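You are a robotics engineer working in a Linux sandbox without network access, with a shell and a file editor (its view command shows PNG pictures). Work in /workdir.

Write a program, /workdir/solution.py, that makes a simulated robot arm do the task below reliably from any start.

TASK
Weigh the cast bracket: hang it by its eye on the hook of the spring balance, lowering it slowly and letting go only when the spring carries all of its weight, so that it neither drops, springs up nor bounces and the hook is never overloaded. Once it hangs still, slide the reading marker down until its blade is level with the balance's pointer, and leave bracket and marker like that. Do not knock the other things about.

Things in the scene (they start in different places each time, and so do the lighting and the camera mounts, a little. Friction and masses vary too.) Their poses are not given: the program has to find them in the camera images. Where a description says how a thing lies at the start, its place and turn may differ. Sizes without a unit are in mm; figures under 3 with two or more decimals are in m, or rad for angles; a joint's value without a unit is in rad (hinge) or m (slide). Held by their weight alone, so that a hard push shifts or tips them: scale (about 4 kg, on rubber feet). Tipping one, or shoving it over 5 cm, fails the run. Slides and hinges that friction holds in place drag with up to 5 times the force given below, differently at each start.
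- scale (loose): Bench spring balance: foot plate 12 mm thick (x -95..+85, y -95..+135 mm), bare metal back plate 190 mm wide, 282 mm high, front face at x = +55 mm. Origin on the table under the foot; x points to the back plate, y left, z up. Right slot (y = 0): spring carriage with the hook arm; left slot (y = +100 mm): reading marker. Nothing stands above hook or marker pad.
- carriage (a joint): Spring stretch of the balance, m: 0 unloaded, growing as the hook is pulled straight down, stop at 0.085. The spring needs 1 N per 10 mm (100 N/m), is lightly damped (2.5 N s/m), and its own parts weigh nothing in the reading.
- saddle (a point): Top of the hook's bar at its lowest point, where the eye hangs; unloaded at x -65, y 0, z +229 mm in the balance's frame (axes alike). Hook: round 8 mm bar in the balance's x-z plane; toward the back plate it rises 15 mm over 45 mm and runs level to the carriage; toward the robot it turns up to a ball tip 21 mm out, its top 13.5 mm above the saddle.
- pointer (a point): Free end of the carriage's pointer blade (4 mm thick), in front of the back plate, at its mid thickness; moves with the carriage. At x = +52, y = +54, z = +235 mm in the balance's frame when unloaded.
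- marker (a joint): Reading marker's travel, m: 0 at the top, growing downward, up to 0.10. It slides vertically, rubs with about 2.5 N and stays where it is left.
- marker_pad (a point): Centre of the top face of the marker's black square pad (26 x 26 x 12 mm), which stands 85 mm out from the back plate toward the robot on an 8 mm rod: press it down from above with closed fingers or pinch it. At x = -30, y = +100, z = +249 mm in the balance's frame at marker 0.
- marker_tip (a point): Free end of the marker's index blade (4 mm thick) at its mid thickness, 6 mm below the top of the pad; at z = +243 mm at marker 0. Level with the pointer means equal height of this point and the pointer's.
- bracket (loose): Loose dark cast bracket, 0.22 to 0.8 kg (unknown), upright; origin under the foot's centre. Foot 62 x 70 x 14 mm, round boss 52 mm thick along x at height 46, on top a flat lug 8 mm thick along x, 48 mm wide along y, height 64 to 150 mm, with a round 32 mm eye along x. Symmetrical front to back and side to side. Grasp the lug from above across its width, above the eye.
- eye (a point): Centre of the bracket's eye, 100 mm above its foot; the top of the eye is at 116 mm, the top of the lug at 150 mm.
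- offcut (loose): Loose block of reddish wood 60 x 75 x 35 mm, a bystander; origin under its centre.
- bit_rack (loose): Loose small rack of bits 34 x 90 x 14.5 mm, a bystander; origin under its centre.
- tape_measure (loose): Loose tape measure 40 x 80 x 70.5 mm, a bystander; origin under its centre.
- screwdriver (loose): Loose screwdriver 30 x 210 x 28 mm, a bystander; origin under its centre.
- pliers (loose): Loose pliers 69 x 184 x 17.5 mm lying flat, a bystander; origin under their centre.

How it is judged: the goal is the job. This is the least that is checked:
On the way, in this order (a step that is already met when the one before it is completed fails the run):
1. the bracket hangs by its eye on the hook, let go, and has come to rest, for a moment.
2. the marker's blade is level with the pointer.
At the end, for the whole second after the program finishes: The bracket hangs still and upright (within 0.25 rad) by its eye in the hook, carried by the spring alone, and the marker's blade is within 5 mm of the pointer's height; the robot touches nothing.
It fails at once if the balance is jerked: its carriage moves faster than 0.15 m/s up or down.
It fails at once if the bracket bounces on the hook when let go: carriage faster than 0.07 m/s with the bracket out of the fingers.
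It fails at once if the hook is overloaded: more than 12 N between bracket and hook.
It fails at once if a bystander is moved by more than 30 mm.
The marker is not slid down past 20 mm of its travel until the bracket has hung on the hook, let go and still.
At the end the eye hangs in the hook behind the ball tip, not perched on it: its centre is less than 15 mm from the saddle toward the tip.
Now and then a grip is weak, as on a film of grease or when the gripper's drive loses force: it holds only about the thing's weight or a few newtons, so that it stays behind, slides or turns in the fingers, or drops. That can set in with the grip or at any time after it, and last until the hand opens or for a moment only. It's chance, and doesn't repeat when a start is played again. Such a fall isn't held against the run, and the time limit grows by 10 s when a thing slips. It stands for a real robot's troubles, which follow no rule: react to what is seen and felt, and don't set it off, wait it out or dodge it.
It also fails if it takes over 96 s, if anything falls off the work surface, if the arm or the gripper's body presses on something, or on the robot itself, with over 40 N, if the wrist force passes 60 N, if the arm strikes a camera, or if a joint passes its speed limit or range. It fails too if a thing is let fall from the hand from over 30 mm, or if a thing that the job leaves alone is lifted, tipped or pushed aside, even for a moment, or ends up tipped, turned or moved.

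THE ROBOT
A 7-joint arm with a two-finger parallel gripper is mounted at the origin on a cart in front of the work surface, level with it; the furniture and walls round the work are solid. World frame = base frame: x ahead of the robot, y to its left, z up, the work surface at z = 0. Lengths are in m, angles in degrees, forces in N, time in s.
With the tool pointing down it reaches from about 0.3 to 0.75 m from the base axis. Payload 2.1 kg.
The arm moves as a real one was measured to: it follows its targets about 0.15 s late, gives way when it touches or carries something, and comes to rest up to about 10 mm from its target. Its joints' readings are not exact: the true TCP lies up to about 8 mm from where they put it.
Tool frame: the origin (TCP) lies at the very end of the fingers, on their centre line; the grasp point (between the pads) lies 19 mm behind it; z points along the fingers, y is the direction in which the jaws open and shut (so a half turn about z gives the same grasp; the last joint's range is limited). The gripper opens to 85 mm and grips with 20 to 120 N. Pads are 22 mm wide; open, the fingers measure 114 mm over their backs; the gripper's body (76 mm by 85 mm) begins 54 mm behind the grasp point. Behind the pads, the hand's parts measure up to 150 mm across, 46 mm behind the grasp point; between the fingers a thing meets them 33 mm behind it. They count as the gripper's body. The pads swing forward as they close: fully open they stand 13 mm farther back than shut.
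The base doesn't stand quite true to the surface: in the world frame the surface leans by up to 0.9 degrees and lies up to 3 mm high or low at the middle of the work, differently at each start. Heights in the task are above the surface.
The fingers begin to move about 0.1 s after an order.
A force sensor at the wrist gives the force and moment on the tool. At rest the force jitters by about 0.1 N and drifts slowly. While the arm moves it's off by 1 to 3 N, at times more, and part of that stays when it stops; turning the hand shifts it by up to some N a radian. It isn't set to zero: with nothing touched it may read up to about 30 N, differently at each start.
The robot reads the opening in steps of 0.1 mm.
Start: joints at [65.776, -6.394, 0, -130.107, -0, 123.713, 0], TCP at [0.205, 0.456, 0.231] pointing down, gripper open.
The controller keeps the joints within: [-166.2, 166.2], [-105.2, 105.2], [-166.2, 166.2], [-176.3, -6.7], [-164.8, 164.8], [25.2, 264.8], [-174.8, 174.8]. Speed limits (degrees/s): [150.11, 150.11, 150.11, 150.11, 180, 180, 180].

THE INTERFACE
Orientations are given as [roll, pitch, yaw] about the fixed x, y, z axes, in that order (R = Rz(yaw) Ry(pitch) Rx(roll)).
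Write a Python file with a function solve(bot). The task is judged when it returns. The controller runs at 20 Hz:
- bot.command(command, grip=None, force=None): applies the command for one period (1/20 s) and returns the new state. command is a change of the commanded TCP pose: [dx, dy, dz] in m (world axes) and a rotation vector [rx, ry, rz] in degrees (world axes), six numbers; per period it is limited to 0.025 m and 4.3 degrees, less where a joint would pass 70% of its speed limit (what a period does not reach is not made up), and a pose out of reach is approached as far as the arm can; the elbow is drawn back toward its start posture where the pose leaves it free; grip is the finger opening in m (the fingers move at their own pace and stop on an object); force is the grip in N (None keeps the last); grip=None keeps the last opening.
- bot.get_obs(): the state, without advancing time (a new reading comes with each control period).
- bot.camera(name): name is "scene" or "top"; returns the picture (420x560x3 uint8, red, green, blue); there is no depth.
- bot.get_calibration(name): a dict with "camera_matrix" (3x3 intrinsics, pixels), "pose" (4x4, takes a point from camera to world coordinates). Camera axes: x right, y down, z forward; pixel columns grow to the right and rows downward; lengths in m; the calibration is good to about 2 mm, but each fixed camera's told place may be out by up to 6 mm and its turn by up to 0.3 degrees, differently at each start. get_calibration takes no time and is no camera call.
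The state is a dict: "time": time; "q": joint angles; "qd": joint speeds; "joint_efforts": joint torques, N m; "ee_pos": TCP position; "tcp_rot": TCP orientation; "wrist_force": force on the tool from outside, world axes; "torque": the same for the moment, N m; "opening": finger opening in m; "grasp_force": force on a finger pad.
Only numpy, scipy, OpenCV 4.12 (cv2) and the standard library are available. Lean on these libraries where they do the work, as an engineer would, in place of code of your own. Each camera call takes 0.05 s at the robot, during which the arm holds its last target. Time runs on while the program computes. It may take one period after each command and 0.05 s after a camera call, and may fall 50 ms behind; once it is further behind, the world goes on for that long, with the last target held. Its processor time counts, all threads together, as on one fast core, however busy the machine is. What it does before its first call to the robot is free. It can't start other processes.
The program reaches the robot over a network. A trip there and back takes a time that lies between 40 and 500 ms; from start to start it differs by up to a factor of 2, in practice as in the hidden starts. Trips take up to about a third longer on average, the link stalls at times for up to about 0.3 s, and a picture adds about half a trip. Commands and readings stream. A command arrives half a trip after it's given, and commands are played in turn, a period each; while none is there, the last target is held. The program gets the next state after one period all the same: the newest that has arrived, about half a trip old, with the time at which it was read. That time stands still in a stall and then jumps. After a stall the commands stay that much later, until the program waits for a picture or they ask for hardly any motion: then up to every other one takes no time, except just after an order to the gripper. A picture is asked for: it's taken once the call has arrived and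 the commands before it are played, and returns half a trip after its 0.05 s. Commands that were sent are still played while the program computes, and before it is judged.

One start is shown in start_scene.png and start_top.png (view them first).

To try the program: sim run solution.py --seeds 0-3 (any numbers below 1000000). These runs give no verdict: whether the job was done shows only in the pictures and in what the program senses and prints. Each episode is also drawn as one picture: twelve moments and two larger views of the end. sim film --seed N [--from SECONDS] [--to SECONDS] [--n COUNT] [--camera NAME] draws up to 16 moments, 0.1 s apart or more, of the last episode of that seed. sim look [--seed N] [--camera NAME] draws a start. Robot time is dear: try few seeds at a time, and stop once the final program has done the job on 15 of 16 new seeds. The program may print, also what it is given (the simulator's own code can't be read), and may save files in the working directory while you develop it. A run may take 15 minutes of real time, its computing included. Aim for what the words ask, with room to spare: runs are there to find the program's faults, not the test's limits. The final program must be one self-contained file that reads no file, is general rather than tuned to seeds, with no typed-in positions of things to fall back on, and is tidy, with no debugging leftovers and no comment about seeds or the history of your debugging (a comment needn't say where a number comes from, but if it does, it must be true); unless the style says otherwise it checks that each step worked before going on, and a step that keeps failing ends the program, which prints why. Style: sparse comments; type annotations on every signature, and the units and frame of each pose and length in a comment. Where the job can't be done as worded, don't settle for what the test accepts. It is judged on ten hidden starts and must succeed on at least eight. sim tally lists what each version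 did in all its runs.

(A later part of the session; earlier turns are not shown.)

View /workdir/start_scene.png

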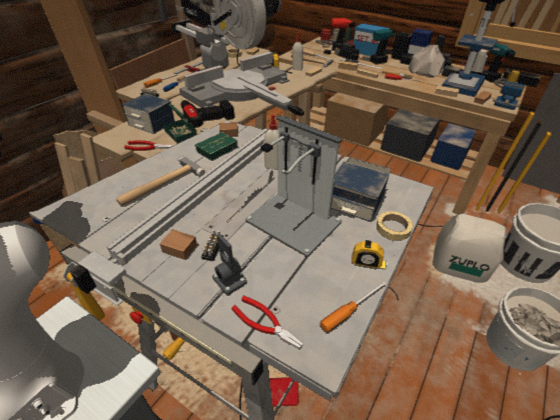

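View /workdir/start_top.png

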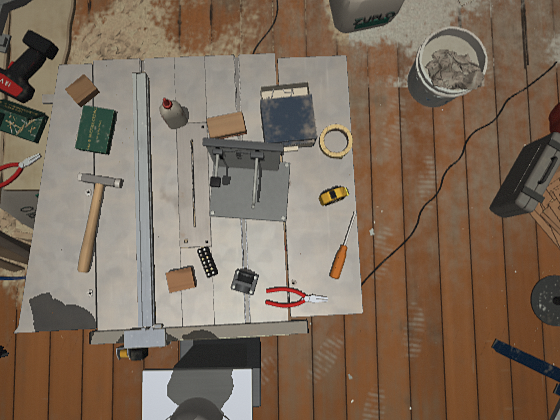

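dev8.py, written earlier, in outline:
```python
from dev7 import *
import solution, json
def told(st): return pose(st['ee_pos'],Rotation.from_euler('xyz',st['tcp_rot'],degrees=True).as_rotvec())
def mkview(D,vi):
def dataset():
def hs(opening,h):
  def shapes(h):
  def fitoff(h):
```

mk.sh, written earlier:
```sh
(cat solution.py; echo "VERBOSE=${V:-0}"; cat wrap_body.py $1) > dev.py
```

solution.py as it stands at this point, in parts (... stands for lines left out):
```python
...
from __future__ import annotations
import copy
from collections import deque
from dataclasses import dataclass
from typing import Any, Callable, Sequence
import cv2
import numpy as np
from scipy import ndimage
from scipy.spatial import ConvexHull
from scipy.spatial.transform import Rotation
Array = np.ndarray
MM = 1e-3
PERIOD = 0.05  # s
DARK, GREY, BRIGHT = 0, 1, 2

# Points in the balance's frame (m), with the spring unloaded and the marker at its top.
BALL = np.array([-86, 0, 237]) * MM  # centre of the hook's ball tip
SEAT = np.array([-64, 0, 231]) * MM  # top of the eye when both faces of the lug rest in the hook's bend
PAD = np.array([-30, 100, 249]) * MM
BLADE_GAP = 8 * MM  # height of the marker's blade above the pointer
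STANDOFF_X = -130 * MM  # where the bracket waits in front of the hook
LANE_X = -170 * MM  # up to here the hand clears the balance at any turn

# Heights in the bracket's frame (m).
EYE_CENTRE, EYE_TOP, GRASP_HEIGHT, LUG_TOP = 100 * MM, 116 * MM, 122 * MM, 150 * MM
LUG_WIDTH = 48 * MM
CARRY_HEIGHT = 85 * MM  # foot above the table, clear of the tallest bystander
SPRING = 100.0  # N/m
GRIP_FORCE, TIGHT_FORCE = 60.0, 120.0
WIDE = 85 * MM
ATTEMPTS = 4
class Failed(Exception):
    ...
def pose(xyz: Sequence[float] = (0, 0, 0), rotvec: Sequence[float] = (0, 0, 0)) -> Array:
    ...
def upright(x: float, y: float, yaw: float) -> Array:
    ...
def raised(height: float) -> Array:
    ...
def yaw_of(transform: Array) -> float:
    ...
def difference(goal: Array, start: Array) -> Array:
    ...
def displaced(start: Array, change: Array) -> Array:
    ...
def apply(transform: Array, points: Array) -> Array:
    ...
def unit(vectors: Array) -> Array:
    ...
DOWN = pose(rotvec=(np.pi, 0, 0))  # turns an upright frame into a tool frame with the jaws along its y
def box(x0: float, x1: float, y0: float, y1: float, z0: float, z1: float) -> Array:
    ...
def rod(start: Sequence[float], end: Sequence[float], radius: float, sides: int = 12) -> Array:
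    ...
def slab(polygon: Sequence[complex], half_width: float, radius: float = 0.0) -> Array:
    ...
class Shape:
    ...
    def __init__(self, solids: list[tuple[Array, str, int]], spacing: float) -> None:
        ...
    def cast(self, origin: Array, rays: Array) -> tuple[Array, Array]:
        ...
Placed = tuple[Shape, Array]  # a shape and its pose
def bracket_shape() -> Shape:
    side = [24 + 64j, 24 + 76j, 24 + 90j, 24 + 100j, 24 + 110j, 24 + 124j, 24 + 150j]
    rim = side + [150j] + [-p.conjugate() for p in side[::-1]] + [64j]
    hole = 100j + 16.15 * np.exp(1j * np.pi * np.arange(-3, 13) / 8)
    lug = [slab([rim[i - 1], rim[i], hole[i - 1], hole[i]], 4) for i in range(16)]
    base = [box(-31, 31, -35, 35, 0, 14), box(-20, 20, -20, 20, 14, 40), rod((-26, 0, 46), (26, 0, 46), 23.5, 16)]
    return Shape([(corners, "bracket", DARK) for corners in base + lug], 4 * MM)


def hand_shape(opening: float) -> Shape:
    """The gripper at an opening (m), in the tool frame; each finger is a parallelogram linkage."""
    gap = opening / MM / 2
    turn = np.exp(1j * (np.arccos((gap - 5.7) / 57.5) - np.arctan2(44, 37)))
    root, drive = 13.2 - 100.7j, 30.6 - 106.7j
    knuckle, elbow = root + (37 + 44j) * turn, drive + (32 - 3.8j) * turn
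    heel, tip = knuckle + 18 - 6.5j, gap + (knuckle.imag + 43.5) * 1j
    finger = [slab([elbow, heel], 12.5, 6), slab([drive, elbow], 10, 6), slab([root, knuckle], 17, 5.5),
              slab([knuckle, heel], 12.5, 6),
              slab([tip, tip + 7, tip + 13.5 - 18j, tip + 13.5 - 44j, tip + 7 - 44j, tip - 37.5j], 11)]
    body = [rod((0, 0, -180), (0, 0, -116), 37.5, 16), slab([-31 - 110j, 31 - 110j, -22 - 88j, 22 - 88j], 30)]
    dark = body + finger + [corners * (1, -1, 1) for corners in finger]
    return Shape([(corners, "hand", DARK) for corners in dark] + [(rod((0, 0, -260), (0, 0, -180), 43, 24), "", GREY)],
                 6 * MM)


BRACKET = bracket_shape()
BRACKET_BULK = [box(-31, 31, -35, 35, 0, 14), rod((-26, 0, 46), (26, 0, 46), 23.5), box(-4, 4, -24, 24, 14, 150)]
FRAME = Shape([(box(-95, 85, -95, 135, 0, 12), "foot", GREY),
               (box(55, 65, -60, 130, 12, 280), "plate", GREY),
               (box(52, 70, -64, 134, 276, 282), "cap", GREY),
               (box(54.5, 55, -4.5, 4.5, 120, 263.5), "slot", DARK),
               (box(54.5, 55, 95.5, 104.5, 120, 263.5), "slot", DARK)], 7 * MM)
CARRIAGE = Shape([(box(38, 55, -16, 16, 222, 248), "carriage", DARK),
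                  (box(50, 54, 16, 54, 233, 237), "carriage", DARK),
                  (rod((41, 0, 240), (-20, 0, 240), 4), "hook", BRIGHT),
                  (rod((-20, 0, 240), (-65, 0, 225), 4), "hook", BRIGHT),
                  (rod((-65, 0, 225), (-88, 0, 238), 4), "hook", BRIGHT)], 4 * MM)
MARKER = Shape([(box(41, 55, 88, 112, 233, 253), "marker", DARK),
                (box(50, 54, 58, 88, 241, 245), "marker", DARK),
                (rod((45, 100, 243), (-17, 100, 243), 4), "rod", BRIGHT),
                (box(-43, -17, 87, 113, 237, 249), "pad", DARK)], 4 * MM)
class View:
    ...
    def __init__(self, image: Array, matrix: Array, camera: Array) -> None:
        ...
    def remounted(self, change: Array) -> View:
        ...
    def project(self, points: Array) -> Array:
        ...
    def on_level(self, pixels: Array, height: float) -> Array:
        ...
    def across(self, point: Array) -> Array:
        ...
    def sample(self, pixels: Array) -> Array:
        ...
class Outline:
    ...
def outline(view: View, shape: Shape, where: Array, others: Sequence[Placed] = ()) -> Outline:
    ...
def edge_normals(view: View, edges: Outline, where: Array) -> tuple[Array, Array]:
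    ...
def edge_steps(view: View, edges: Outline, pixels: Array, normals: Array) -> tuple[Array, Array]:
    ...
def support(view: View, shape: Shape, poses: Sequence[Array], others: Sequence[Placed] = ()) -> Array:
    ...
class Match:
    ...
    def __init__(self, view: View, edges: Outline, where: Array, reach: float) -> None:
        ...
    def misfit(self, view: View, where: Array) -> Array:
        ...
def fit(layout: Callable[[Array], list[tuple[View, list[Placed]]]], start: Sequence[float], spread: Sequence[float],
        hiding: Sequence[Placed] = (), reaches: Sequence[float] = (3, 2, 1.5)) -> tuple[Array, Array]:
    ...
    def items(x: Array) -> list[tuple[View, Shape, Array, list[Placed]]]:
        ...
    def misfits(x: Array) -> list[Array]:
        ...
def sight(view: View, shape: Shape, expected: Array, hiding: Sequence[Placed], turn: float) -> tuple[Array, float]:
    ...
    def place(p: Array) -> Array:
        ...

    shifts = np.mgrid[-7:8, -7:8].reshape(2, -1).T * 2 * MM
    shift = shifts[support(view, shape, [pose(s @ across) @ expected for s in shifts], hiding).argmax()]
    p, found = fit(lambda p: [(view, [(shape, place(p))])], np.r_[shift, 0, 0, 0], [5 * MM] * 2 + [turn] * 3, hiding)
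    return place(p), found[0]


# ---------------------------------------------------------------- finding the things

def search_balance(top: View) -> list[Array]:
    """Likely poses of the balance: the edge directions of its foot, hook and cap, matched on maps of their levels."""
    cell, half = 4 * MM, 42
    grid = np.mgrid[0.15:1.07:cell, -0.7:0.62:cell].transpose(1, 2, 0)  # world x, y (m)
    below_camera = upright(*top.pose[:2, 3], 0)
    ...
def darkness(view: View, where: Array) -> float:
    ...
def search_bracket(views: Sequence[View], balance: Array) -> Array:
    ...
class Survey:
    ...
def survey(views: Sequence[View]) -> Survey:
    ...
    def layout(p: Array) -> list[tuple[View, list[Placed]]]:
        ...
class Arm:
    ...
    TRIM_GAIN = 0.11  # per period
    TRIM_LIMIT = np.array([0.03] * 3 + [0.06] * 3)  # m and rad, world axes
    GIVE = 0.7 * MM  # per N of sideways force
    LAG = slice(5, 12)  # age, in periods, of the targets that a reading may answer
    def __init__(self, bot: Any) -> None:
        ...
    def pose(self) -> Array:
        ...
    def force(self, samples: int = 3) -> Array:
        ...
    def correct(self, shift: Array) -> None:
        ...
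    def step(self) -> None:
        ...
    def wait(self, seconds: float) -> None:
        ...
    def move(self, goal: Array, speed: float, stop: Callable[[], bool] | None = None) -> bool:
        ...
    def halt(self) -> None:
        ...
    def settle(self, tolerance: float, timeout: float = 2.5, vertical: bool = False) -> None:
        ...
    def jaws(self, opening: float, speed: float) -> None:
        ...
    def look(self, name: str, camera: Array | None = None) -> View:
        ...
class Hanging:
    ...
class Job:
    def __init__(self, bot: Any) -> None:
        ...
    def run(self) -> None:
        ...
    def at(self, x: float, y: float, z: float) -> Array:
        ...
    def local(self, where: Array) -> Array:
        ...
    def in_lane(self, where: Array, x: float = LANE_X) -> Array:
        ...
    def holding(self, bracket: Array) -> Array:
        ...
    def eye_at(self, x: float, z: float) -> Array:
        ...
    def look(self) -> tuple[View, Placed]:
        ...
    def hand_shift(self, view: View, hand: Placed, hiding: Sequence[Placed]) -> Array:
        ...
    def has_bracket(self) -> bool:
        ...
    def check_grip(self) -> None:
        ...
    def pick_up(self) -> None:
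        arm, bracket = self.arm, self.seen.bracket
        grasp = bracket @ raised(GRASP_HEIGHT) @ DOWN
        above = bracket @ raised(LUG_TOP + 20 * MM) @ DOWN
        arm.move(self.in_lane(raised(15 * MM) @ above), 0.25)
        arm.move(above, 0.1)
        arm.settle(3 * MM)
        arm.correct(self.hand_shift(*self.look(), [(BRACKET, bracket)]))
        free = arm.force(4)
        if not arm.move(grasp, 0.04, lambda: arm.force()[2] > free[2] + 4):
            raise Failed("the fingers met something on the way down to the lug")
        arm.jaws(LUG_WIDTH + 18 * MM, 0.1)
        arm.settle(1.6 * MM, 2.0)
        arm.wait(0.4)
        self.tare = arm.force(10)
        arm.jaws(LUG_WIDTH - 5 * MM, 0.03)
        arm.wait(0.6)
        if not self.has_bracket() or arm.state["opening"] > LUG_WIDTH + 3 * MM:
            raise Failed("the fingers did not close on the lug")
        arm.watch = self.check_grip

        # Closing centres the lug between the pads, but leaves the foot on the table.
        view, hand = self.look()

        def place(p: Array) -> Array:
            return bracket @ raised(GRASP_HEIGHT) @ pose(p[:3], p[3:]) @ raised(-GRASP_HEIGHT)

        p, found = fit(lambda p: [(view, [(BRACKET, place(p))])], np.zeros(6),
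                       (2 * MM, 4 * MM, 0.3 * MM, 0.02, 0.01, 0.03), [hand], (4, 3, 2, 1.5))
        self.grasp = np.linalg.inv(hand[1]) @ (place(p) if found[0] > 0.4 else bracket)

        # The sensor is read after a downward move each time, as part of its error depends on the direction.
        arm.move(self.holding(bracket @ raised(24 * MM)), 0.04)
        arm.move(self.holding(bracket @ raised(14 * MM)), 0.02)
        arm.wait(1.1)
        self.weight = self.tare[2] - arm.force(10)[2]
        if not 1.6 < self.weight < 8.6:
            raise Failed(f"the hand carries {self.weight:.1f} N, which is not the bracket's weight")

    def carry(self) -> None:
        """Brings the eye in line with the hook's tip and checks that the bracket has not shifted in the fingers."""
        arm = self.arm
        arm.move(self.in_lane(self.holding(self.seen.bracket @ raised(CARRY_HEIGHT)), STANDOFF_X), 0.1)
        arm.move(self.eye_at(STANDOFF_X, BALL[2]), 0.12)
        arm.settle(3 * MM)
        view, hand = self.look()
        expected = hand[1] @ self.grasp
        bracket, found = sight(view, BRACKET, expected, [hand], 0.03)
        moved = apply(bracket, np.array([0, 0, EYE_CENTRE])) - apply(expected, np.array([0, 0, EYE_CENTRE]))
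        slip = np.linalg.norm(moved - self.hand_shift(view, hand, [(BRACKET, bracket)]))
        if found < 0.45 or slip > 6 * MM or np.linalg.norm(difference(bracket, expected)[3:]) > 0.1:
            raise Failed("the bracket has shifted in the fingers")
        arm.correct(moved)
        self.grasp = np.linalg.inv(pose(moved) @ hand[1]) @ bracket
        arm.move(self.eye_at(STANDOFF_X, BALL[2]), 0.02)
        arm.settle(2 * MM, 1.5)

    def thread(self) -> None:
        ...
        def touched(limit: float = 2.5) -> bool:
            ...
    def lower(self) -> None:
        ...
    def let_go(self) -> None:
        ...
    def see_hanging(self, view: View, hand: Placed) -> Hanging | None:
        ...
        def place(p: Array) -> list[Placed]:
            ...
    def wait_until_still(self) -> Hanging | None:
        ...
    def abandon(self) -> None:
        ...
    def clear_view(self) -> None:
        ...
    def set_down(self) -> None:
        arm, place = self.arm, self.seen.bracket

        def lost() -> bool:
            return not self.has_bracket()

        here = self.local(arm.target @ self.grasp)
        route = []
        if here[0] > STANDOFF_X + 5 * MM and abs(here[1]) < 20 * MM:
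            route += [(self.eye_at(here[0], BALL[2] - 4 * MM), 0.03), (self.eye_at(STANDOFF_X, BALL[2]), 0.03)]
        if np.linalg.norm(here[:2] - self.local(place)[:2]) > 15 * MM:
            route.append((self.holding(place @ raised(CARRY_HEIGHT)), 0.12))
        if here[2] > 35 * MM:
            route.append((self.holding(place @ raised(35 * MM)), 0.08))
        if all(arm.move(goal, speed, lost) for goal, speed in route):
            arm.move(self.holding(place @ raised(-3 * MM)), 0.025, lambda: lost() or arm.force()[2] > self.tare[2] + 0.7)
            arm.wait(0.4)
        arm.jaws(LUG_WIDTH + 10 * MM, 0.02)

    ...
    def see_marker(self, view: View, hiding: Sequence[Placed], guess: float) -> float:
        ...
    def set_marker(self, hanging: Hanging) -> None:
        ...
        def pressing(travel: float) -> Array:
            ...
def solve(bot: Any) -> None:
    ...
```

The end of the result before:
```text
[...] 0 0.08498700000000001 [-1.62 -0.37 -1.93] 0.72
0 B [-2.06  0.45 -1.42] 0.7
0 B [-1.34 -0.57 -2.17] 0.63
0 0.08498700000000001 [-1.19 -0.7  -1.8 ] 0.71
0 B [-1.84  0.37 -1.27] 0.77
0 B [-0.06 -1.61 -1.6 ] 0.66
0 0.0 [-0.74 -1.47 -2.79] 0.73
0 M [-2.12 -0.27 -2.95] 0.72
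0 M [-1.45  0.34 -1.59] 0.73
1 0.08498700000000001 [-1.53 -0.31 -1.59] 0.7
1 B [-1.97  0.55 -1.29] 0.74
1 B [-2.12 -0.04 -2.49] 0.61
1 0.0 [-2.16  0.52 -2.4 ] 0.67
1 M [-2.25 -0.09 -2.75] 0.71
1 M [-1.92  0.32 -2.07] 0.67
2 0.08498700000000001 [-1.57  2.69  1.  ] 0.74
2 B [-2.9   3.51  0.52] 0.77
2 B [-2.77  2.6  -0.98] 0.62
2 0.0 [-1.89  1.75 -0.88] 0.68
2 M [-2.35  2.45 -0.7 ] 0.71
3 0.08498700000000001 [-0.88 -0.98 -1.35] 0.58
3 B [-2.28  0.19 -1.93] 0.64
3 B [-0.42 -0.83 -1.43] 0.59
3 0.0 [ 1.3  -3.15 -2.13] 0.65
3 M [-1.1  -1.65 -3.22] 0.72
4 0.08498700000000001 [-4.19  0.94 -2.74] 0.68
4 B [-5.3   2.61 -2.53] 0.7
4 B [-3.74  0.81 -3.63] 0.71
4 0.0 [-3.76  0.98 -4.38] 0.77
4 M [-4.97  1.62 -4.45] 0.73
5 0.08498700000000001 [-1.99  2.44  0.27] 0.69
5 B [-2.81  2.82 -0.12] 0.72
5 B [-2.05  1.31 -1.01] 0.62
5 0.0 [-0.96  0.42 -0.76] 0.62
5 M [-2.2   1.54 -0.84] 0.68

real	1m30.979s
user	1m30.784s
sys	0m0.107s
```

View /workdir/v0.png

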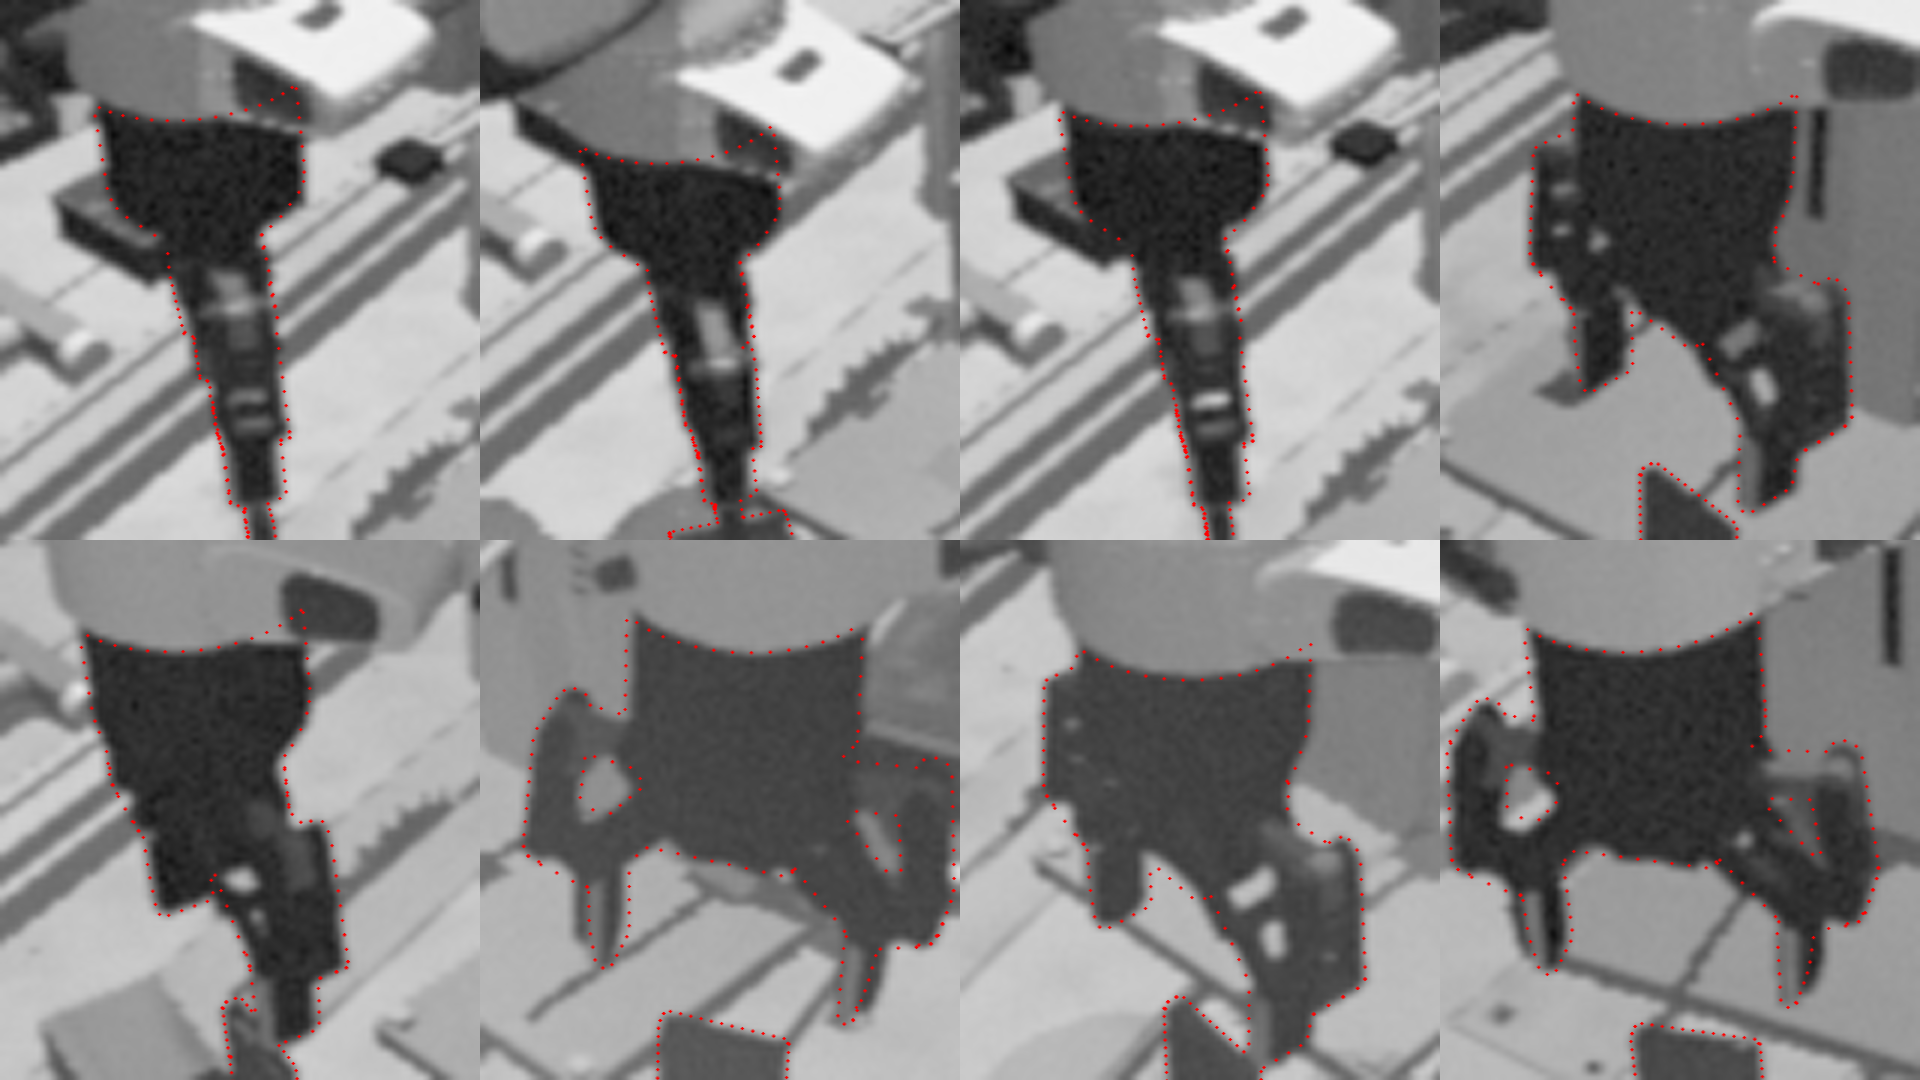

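```bash
cd /workdir; python3 - <<'E'
s=open('solution.py').read()
def rep(a,b,n=1):
    global s
    assert s.count(a)==n,(s.count(a),a); s=s.replace(a,b)
a=s.index("    finger = [slab"); b=s.index("    dark = body")
s=s[:a]+'''    finger = [slab([elbow, heel], 12.5, 6), slab([drive, elbow], 7, 5), slab([root, knuckle], 13, 6),
              slab([knuckle, heel], 12.5, 6),
              slab([tip, tip + 6, tip + 12.5 - 18j, tip + 12.5 - 44j, tip + 7 - 44j, tip - 37.5j], 10.5)]
    body = [np.vstack([rod((0, 0, -179), (0, 0, -131), 37.5, 16), rod((0, 0, -126), (0, 0, -125), 1, 16) * (30, 39, 1)]),
            np.vstack([box(-15, 15, -30, 30, -125, -108), box(-18, 18, -24, 24, -80, -79)])]
    flange = rod((0, 0, -260), (0, 0, -179), 43, 24)
'''+s[b:]
rep('''[(rod((0, 0, -260), (0, 0, -180), 43, 24), "", GREY)],
                 6 * MM)''','''[(flange, "", GREY)], 6 * MM)''')
rep("46), 23.5","46), 22",2)
rep("box(-20, 20, -20, 20, 14, 40)","box(-20, 20, -18, 18, 14, 40)")
rep("SEAT = np.array([-64, 0, 231])","SEAT = np.array([-65, 0, 231])")
a=s.index("def sight"); b=s.index("# ---------------------------------------------------------------- finding")
s=s[:a]+'''def sight(view: View, shape: Shape, expected: Array, hiding: Sequence[Placed], turn: float,
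          pivot: float = 0.0) -> tuple[Array, float]:
    """Pose of a shape within about 15 mm and `turn` (rad) of the expected one, and the share of its edges found.

    One picture tells little about distance, so the pivot (m along the shape's z) only moves across the line of sight.
    """
    centre = expected @ raised(pivot)
    across = view.across(centre[:3, 3])

    def place(p: Array) -> Array:
        return displaced(centre, np.r_[p[:2] @ across, p[2:]]) @ raised(-pivot)

    shifts = np.mgrid[-7:8, -7:8].reshape(2, -1).T * 2 * MM
    scores = support(view, shape, [pose(shift @ across) @ expected for shift in shifts], hiding)
    shift = shifts[np.argmax(scores - 3 * np.linalg.norm(shifts, axis=1))]
    p, found = fit(lambda p: [(view, [(shape, place(p))])], np.r_[shift, 0, 0, 0], [5 * MM] * 2 + [turn] * 3, hiding)
    return place(p), found[0]


'''+s[b:]
rep("sight(view, BRACKET, expected, [hand], 0.03)","sight(view, BRACKET, expected, [hand], 0.008, EYE_CENTRE)")
rep("moved = apply(bracket, np.array([0, 0, EYE_CENTRE])) - apply(expected, np.array([0, 0, EYE_CENTRE]))","moved = ((bracket - expected) @ raised(EYE_CENTRE))[:3, 3]")
rep("slip > 6 * MM","slip > 5 * MM")
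rep("raised(-3 * MM)), 0.025","raised(-20 * MM)), 0.025")
open('solution.py','w').write(s)
E
cat > dev9.py <<'E'
from dev8 import *
for f in sorted(glob.glob('data/r_*')):
    D=pickle.load(open(f,'rb')); F=D['fits']
    for i,(t,vi,pl,hid,p,q) in enumerate(F):
        if len(p)==5 and pl[0][0]=='B':
            v=mkview(D,vi); H=(hand_shape(hid[0][0]),hid[0][1])
            c=F[i-1]; v0=mkview(D,c[1]); H0=(hand_shape(c[3][0][0]),c[3][0][1]); B0=c[2][0][1]
            exp=H[1]@np.linalg.inv(H0[1])@B0
            B,q=sight(v,BRACKET,exp,[H],.008,EYE_CENTRE); W,q2=sight(v,*H,[(BRACKET,B)],.003); mv=((B-exp)@raised(.1))[:3,3]
            print(f,mv*1e3,np.degrees(difference(B,exp)[3:]),'slip',(mv-difference(W,H[1])[:3])*1e3,round(q,2),round(q2,2))
E
export OMP_NUM_THREADS=1; python3 dev9.py; python3 dev7.py | grep -A1 -B0 "\[.* .* .* .* .* .* .* .*\]$" | head -40
```

```text
data/r_4462170.pkl [-0.48  1.92  1.23] [-0.01 -0.16  0.06] slip [ 3.03  6.52 10.13] 0.71 0.65
data/r_4462170.pkl [-3.25  4.02 -0.07] [ 0.09 -0.15  0.07] slip [ 4.18 12.46 17.66] 0.67 0.63
data/r_4485120.pkl [-0.27 -0.06 -0.35] [ 0.14 -0.18  0.07] slip [-0.09  0.46  0.38] 0.82 0.67
data/r_4515096.pkl [1.13 1.26 2.3 ] [ 0.16 -0.22  0.03] slip [1.3  2.1  3.23] 0.78 0.63
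data/r_4697968.pkl [ 0.34 -1.02 -0.66] [ 0.03 -0.1   0.02] slip [-0.53  0.12 -0.5 ] 0.85 0.54
data/r_4843029.pkl [0.17 0.58 0.67] [ 0.23 -0.13  0.04] slip [-0.04  1.55  1.27] 0.86 0.62
data/r_4874362.pkl [ 0.11 -0.12 -0.  ] [ 0.05 -0.3   0.02] slip [-0.23  1.33  1.12] 0.87 0.63
    [0.86 0.86 0.88 0.92 0.91 0.86 0.88 0.98]
1.0 [678.08 -60.04  -1.2 ] [ 449.37 -158.98    2.04] 22.849925946441868 6.809597966344733
    [0.8  0.64 0.71 0.9  0.65 0.76]
    [0.83 0.58 0.73 0.86 0.94 0.61 0.74 0.74]
1.01 [ 686.18 -130.11    4.16] [ 515.36 -306.51    3.77] 12.85734197680396 -0.69846478375573
    [0.78 0.7  0.73 0.9  0.87 0.77]
    [0.82 0.69 0.74 0.94 0.92 0.81 0.72 0.96]
1.02 [ 643.15 -170.55   -2.92] [418.85  49.65  -5.6 ] -8.24618592849329 1.762150996717855
--
    [0.88 0.77 0.57 0.96 0.94 0.42 0.59 0.97]
1.0 [ 691.92 -136.95   -0.71] [529.85 -51.64   0.05] -41.17029856748574 9.016693098327286
--
    [0.89 0.78 0.6  0.86 0.96 0.51 0.58 1.  ]
0.99 [ 651.17 -113.57    0.3 ] [ 487.91 -204.91   -1.39] -10.63295790790853 5.159164656957757
--
    [0.79 0.58 0.63 0.88 0.9  0.48 0.64 0.82]
0.98 [ 656.84 -214.28    0.02] [ 440.32 -135.23    0.71] -22.544765038617715 5.039478225236393
--
    [0.88 0.88 0.68 0.94 0.96 0.55 0.74 1.  ]
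0.98 [ 614.08 -203.26   -0.01] [499.85  17.13  -0.45] -1.9088706903859776 0.3676269006565892
--
    [0.88 0.91 0.84 0.91 0.94 0.84 0.91 0.95]
0.95 [ 648.92 -249.26    0.08] [514.49 -55.49   0.94] -7.0874556498284464 6.985961497411542
--
    [0.83 0.53 0.64 0.92 0.94 0.58 0.65 1.  ]
1.01 [660.79 -50.64   2.83] [ 510.41 -211.8    -0.68] 37.522654340037384 2.8341173748682524
--
    [0.87 0.8  0.82 0.93 0.94 0.73 0.87 1.  ]
0.99 [664.5  -98.45   3.6 ] [485.98 -84.31   5.81] -6.284328066461923 8.464166756355853
--
    [0.89 0.69 0.76 0.94 0.95 0.6  0.72 0.96]
1.03 [ 658.53 -183.99    1.8 ] [ 465.87 -297.21    2.82] -0.2864444162169815 6.532263568197449
--
    [0.8  0.71 0.76 0.94 0.95 0.62 0.74 0.99]
0.99 [ 692.31 -165.28    1.19] [ 461.38 -240.88    4.35] -16.986762445124228 6.659249778867368
```

```bash
cd /workdir; python3 - <<'E'
s=open('solution.py').read()
def rep(a,b,n=1):
    global s
    assert s.count(a)==n,(s.count(a),a); s=s.replace(a,b)
rep('''        self.grasp = np.linalg.inv(hand[1]) @ (place(p) if found[0] > 0.4 else bracket)
''','''        if found[0] > 0.4:
            bracket = place(p)
        shift = self.hand_shift(view, hand, [(BRACKET, bracket)])
        arm.correct(shift)
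        self.grasp = np.linalg.inv(pose(shift) @ hand[1]) @ bracket
''')
rep('''        def place(p: Array) -> Array:
            return bracket @ raised(GRASP_HEIGHT)''','''        def place(p: Array) -> Array:
            return self.seen.bracket @ raised(GRASP_HEIGHT)''')
open('solution.py','w').write(s)
E
cat > fault.py <<'E'
class Faulty:
    def __init__(s,b): s.b=b; s.n=None
    def __getattr__(s,k): return getattr(s.b,k)
    def command(s,c,grip=None,force=None):
        t,ph=LOG['marks'][-1]
        if s.n is None and ph==PHASE and _now()-t>DELAY: s.n=0; print('FAULT at',_now(),CUR['job'].local(CUR['job'].arm.pose)*1e3)
        if s.n is not None:
            s.n+=1
            if s.n<=STEPS: grip=GAP
        return s.b.command(c,grip=grip,force=force)
_solve2=solve
def solve(bot): _solve2(Faulty(bot))
E
run(){ (echo "PHASE='$1';DELAY=$2;STEPS=$3;GAP=$4"; cat fault.py) > f_.py; sh mk.sh f_.py; sim run dev.py --seeds $5; }
run carry 2.6 8 0.0495 6; run thread 2.3 8 0.0495 7
```

```text
seed 6: ran (21.56 s, 2.28 s of it while the program computed)
  peaks (forces smoothed over 0.04 s; joint_speed as a share of its limit): {'wrist_N': 8.18, 'joint_speed': 0.26}
  printed:
    W 6.89 grasp [ -0.83  -1.57 122.1 ] [ 0.16  0.16 -0.31] err [-1.04  1.14  0.11]
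    FAULT at 13.9417 [-129.56   -0.9   258.88]
    attempt 1: the bracket slipped out of the fingers
    stopped: no bracket standing on the table was found
    Q {'H': 0.64, 'B': 0.84} M [] hang [] n 0
    [(0.0, 'run'), (0.4, 'pick_up'), (11.3, 'carry'), (14.2, 'abandon'), (15.2, 'clear_view')] 19.1667
    data/r_4695944.pkl
seed 6 drawn, picture: /workdir/pics/film_21_6.png
1 run
seed 7: ran (44.57 s, 2.0 s of it while the program computed)
  peaks (forces smoothed over 0.04 s; joint_speed as a share of its limit): {'wrist_N': 6.86, 'joint_speed': 0.29}
  printed:
    W 5.11 grasp [ -1.33  -1.62 122.31] [ 0.49 -0.09  0.19] err [-4.17  1.45 -3.12]
    grasp [0.56 0.02 0.19] err [-5.26  2.83 -2.77]
    FAULT at 20.6 [-75.83  -0.23 256.79]
    loaded-tare 0.11
    eye top [-66.91  -0.27 240.51] F [-0.01  0.13 -0.06] Fz-tare 0.05
    release dF 0.02
    stretch 48.5, at release -9.5
    done: the bracket weighs 4.82 N; marker +2.4 mm below the pointer
    Q {'H': 0.6, 'B': 0.68, 'C': 0.76, 'M': 0.59} M [3.5, 46.5, 58.2, 58.6] hang [array([ 48.19,   0.51,  -0.13,  -0.16,  -2.37,   1.84, -12.96])] n 5
    [(0.0, 'run'), (0.4, 'pick_up'), (12.6, 'carry'), (18.3, 'thread'), (22.6, 'lower'), (23.4, 'let_go'), (29.1, 'wait_until_still'), (32.6, 'set_marker')] 43.1167
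    data/r_4602054.pkl
seed 7 drawn, picture: /workdir/pics/film_22_7.png
1 run
```

```bash
cd /workdir; python3 show.py data/r_4602054.pkl 18 44 >/dev/null; sim film --seed 6 --from 13.8 --to 15.3 --n 12; python3 -c "
from dev8 import *
D=pickle.load(open('data/r_4695944.pkl','rb'))
a=mkview(D,-2).grey[130:330,190:370];b=mkview(D,-1).grey[130:330,140:320]
cv2.imwrite('v2.png',cv2.resize(np.hstack([a,b]),None,fx=5,fy=5,interpolation=cv2.INTER_CUBIC))"
```

View /workdir/v2.png

View /workdir/v0.png

```text
picture: /workdir/pics/part_0_6.png
[ WARN:0@0.250] global loadsave.cpp:1063 imwrite_ Unsupported depth image for selected encoder is fallbacked to CV_8U.
```

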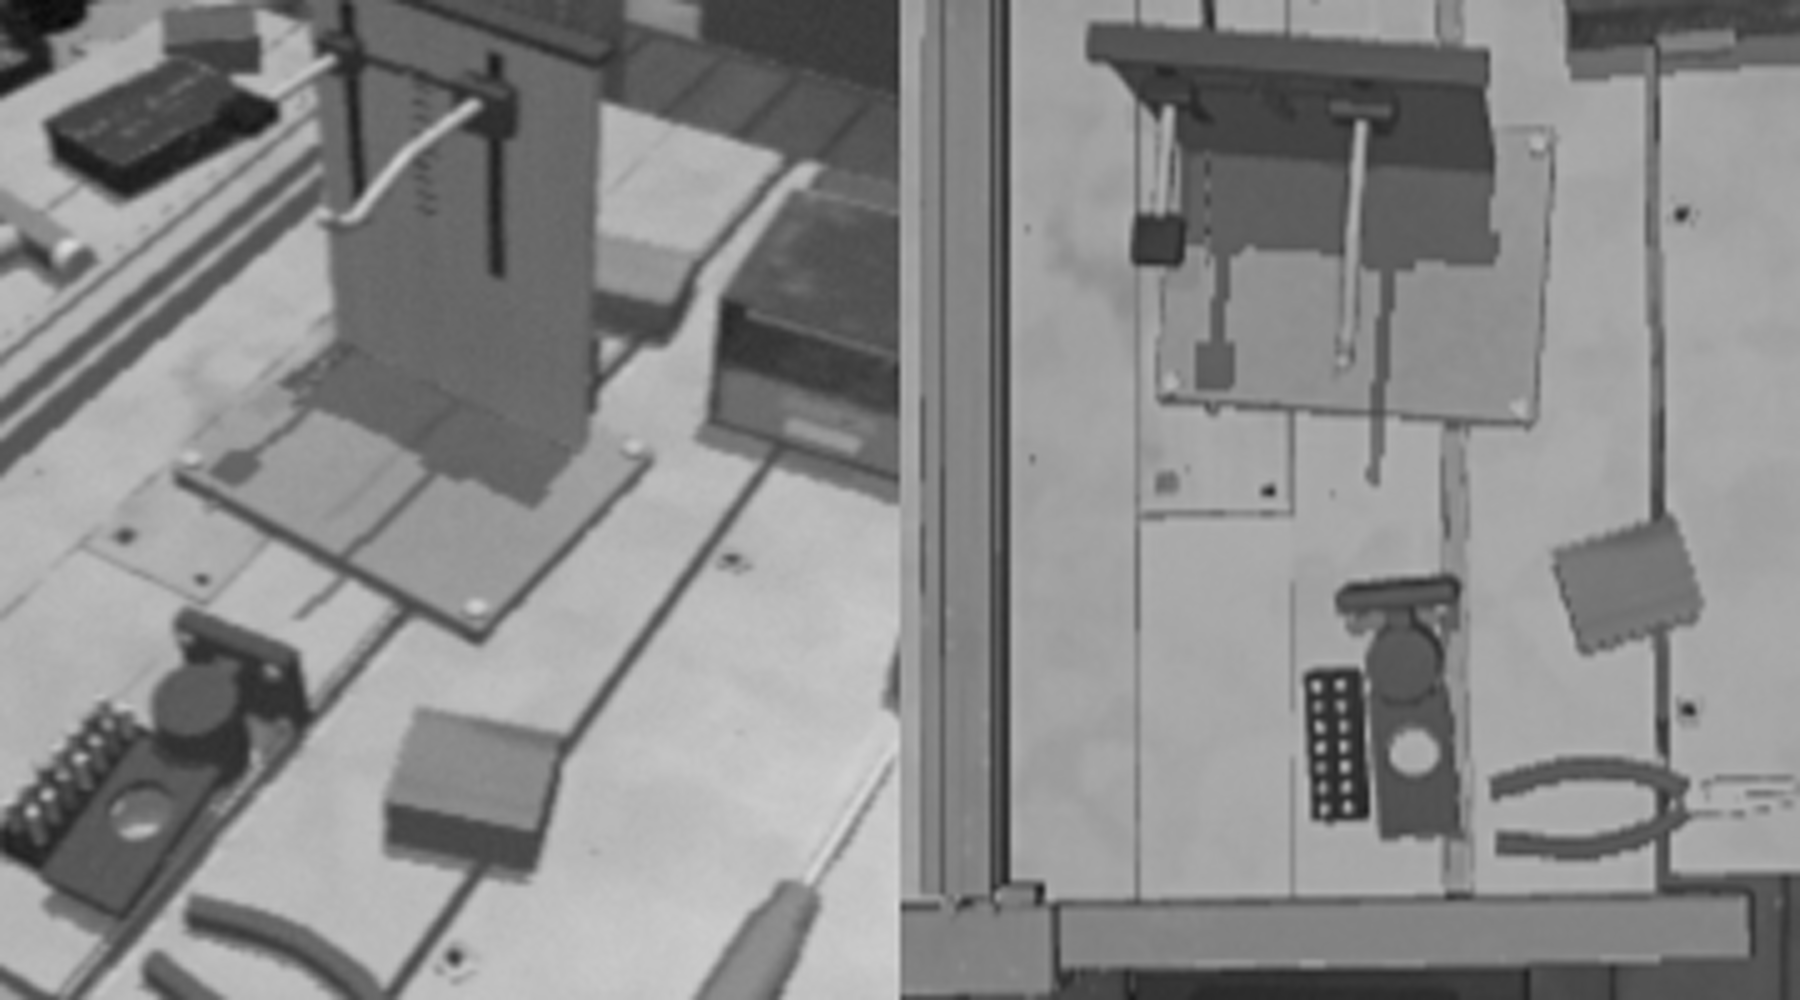

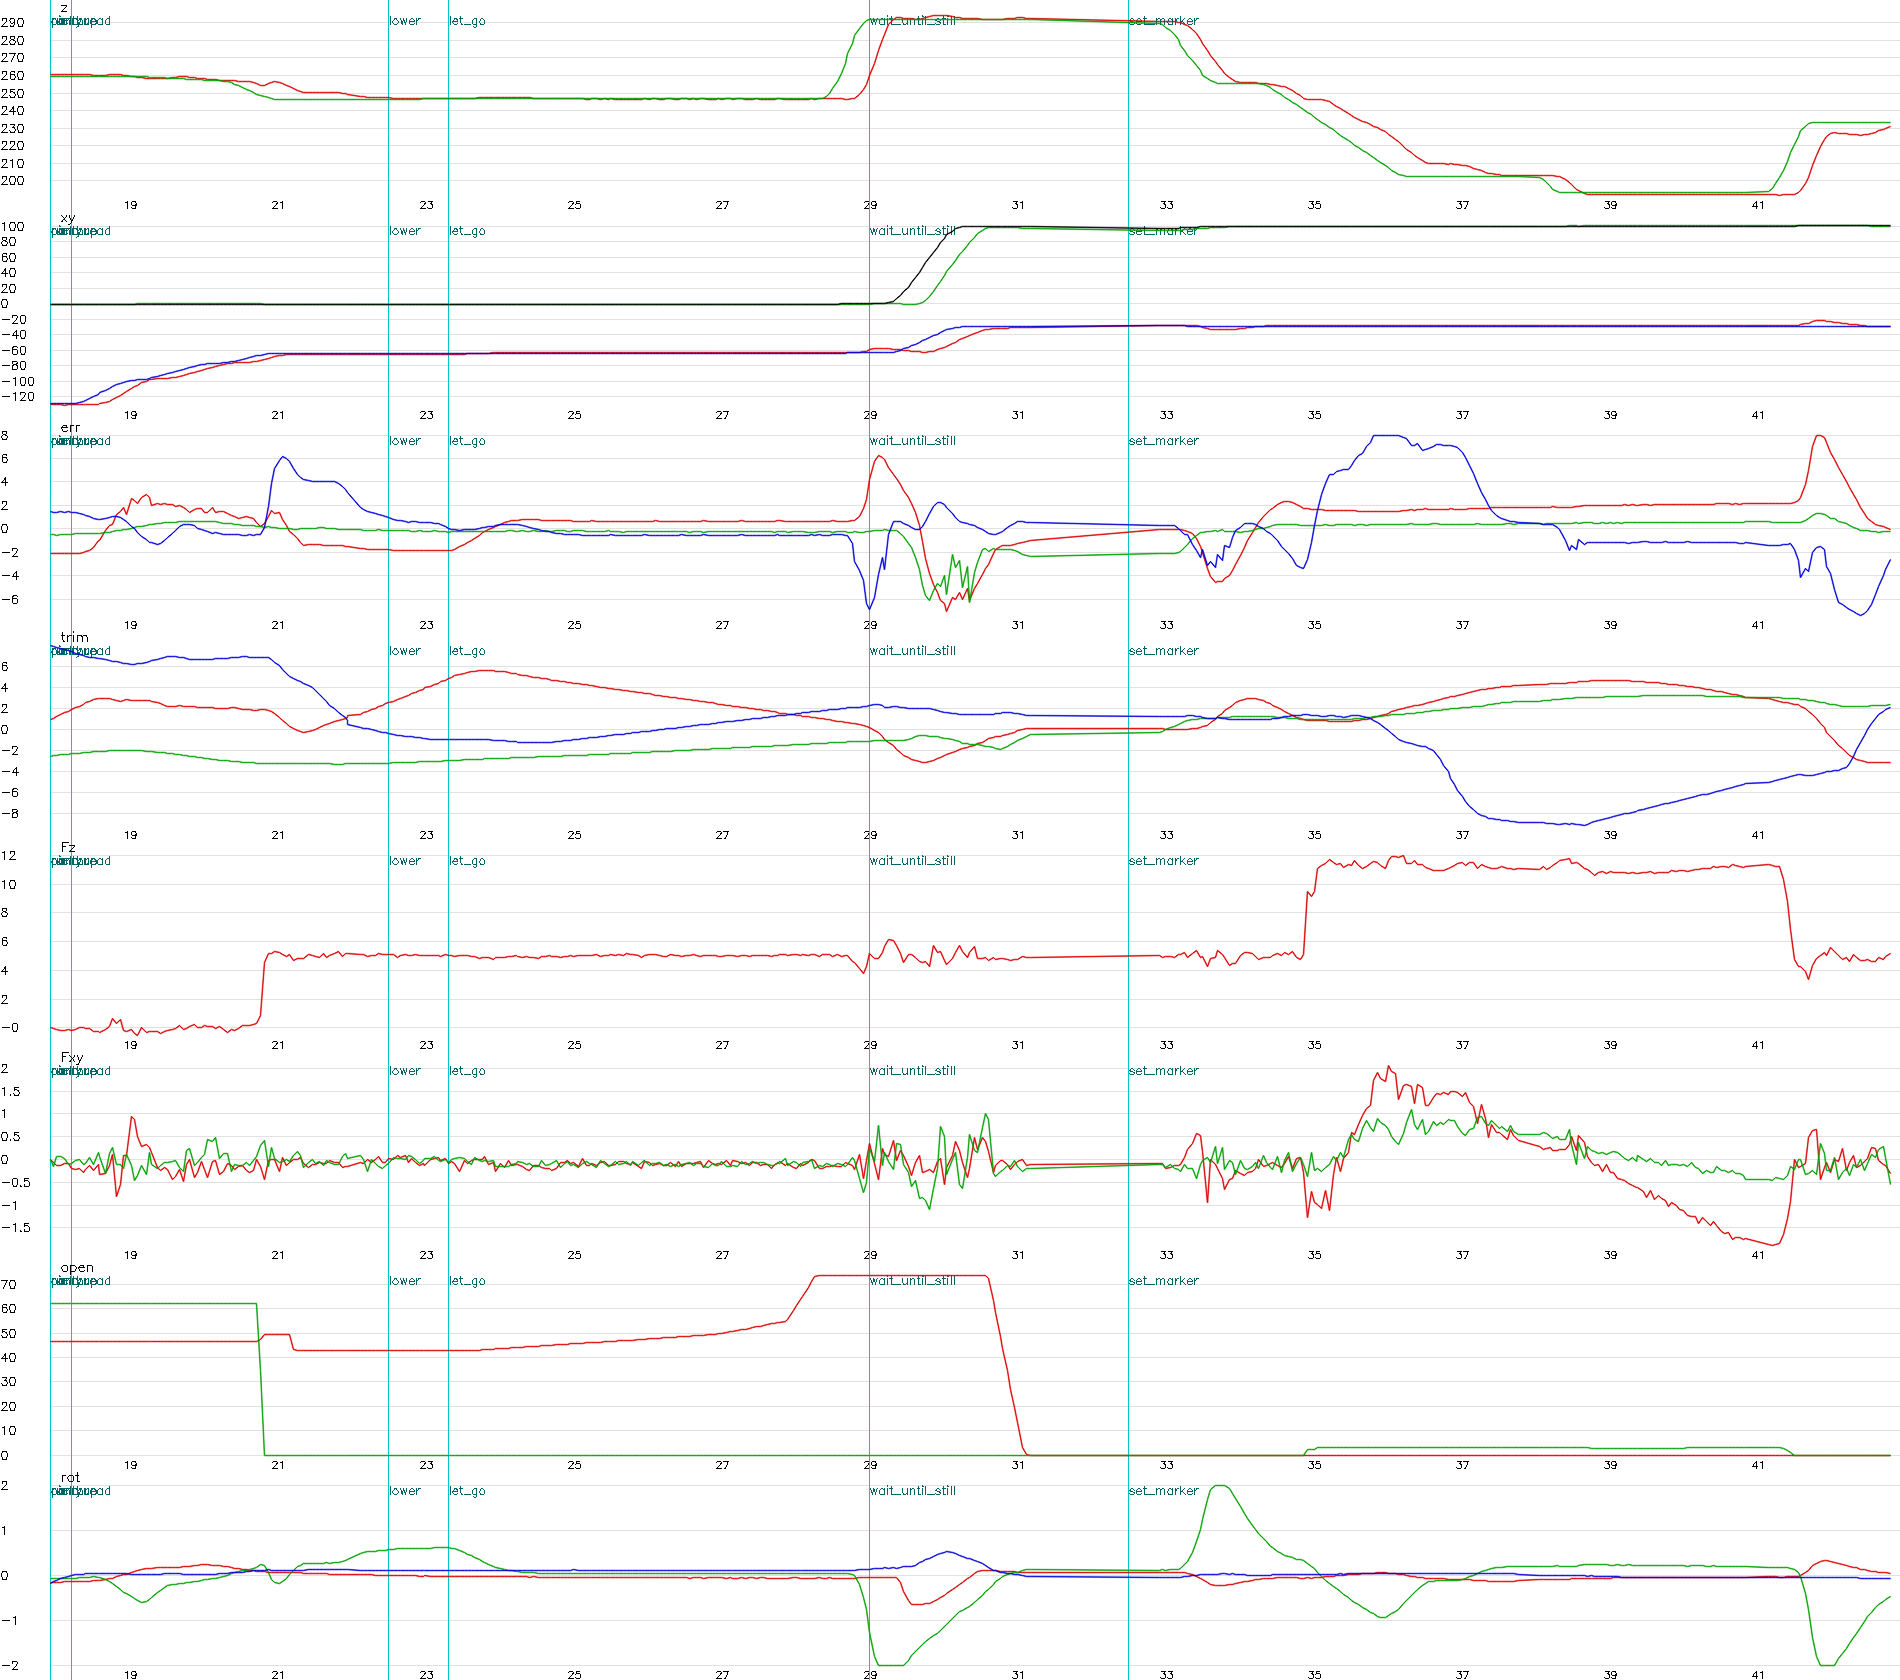

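View /workdir/pics/part_0_6.png

```bash
cd /workdir; sim tally
```

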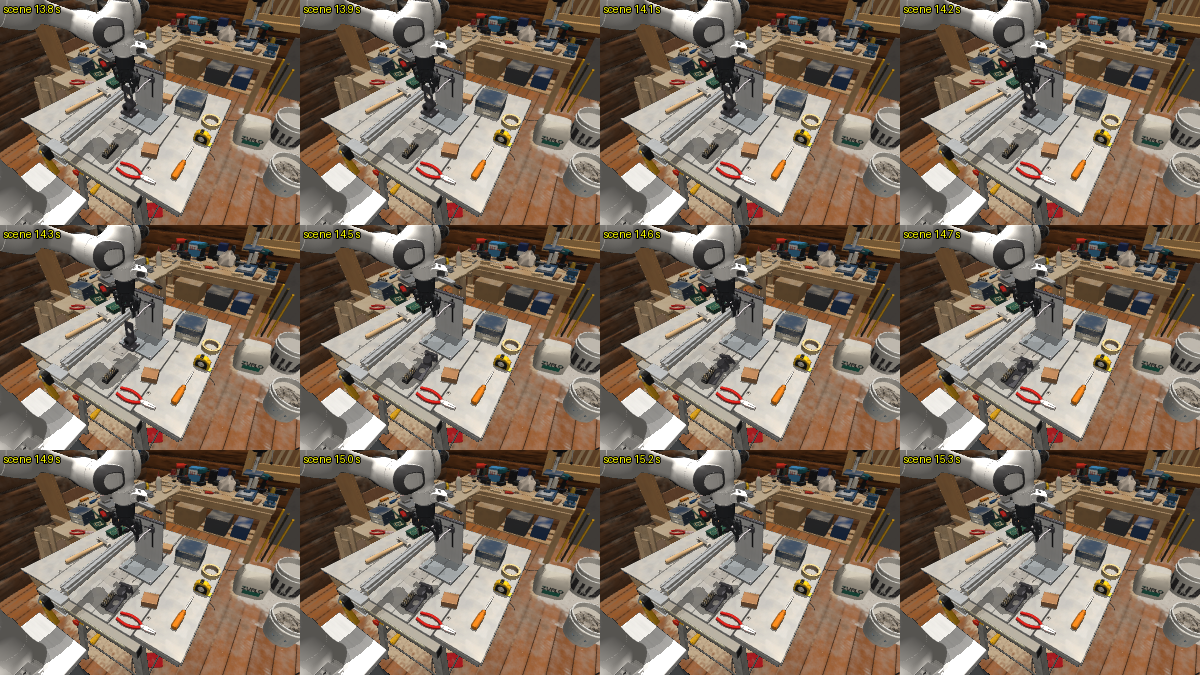

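```text
version 1, grab.py: 2 runs, on seeds 0-1; peak wrist force 0 N, highest fall 0 mm, largest shift of a thing to be left alone 0 mm
version 2, grab.py: 10 runs, on seeds 2-11; peak wrist force 0 N, highest fall 0 mm, largest shift of a thing to be left alone 0 mm
version 3, exp.py: 2 runs, on seeds 0-1; peak wrist force 30 N, highest fall 1 mm, largest shift of a thing to be left alone 0 mm
version 4, dev.py: 2 runs, on seeds 0-1; peak wrist force 15 N, highest fall 0 mm, largest shift of a thing to be left alone 0 mm
version 5, dev.py: 4 runs, on seeds 2-5; peak wrist force 10 N, highest fall 0 mm, largest shift of a thing to be left alone 0 mm
version 6, dev.py: 1 runs, on seeds 6; peak wrist force 8 N, highest fall 92 mm, largest shift of a thing to be left alone 7 mm
version 7, dev.py: 1 runs, on seeds 7; peak wrist force 7 N, highest fall 23 mm, largest shift of a thing to be left alone 0 mm
The program as it stands hasn't run.
```

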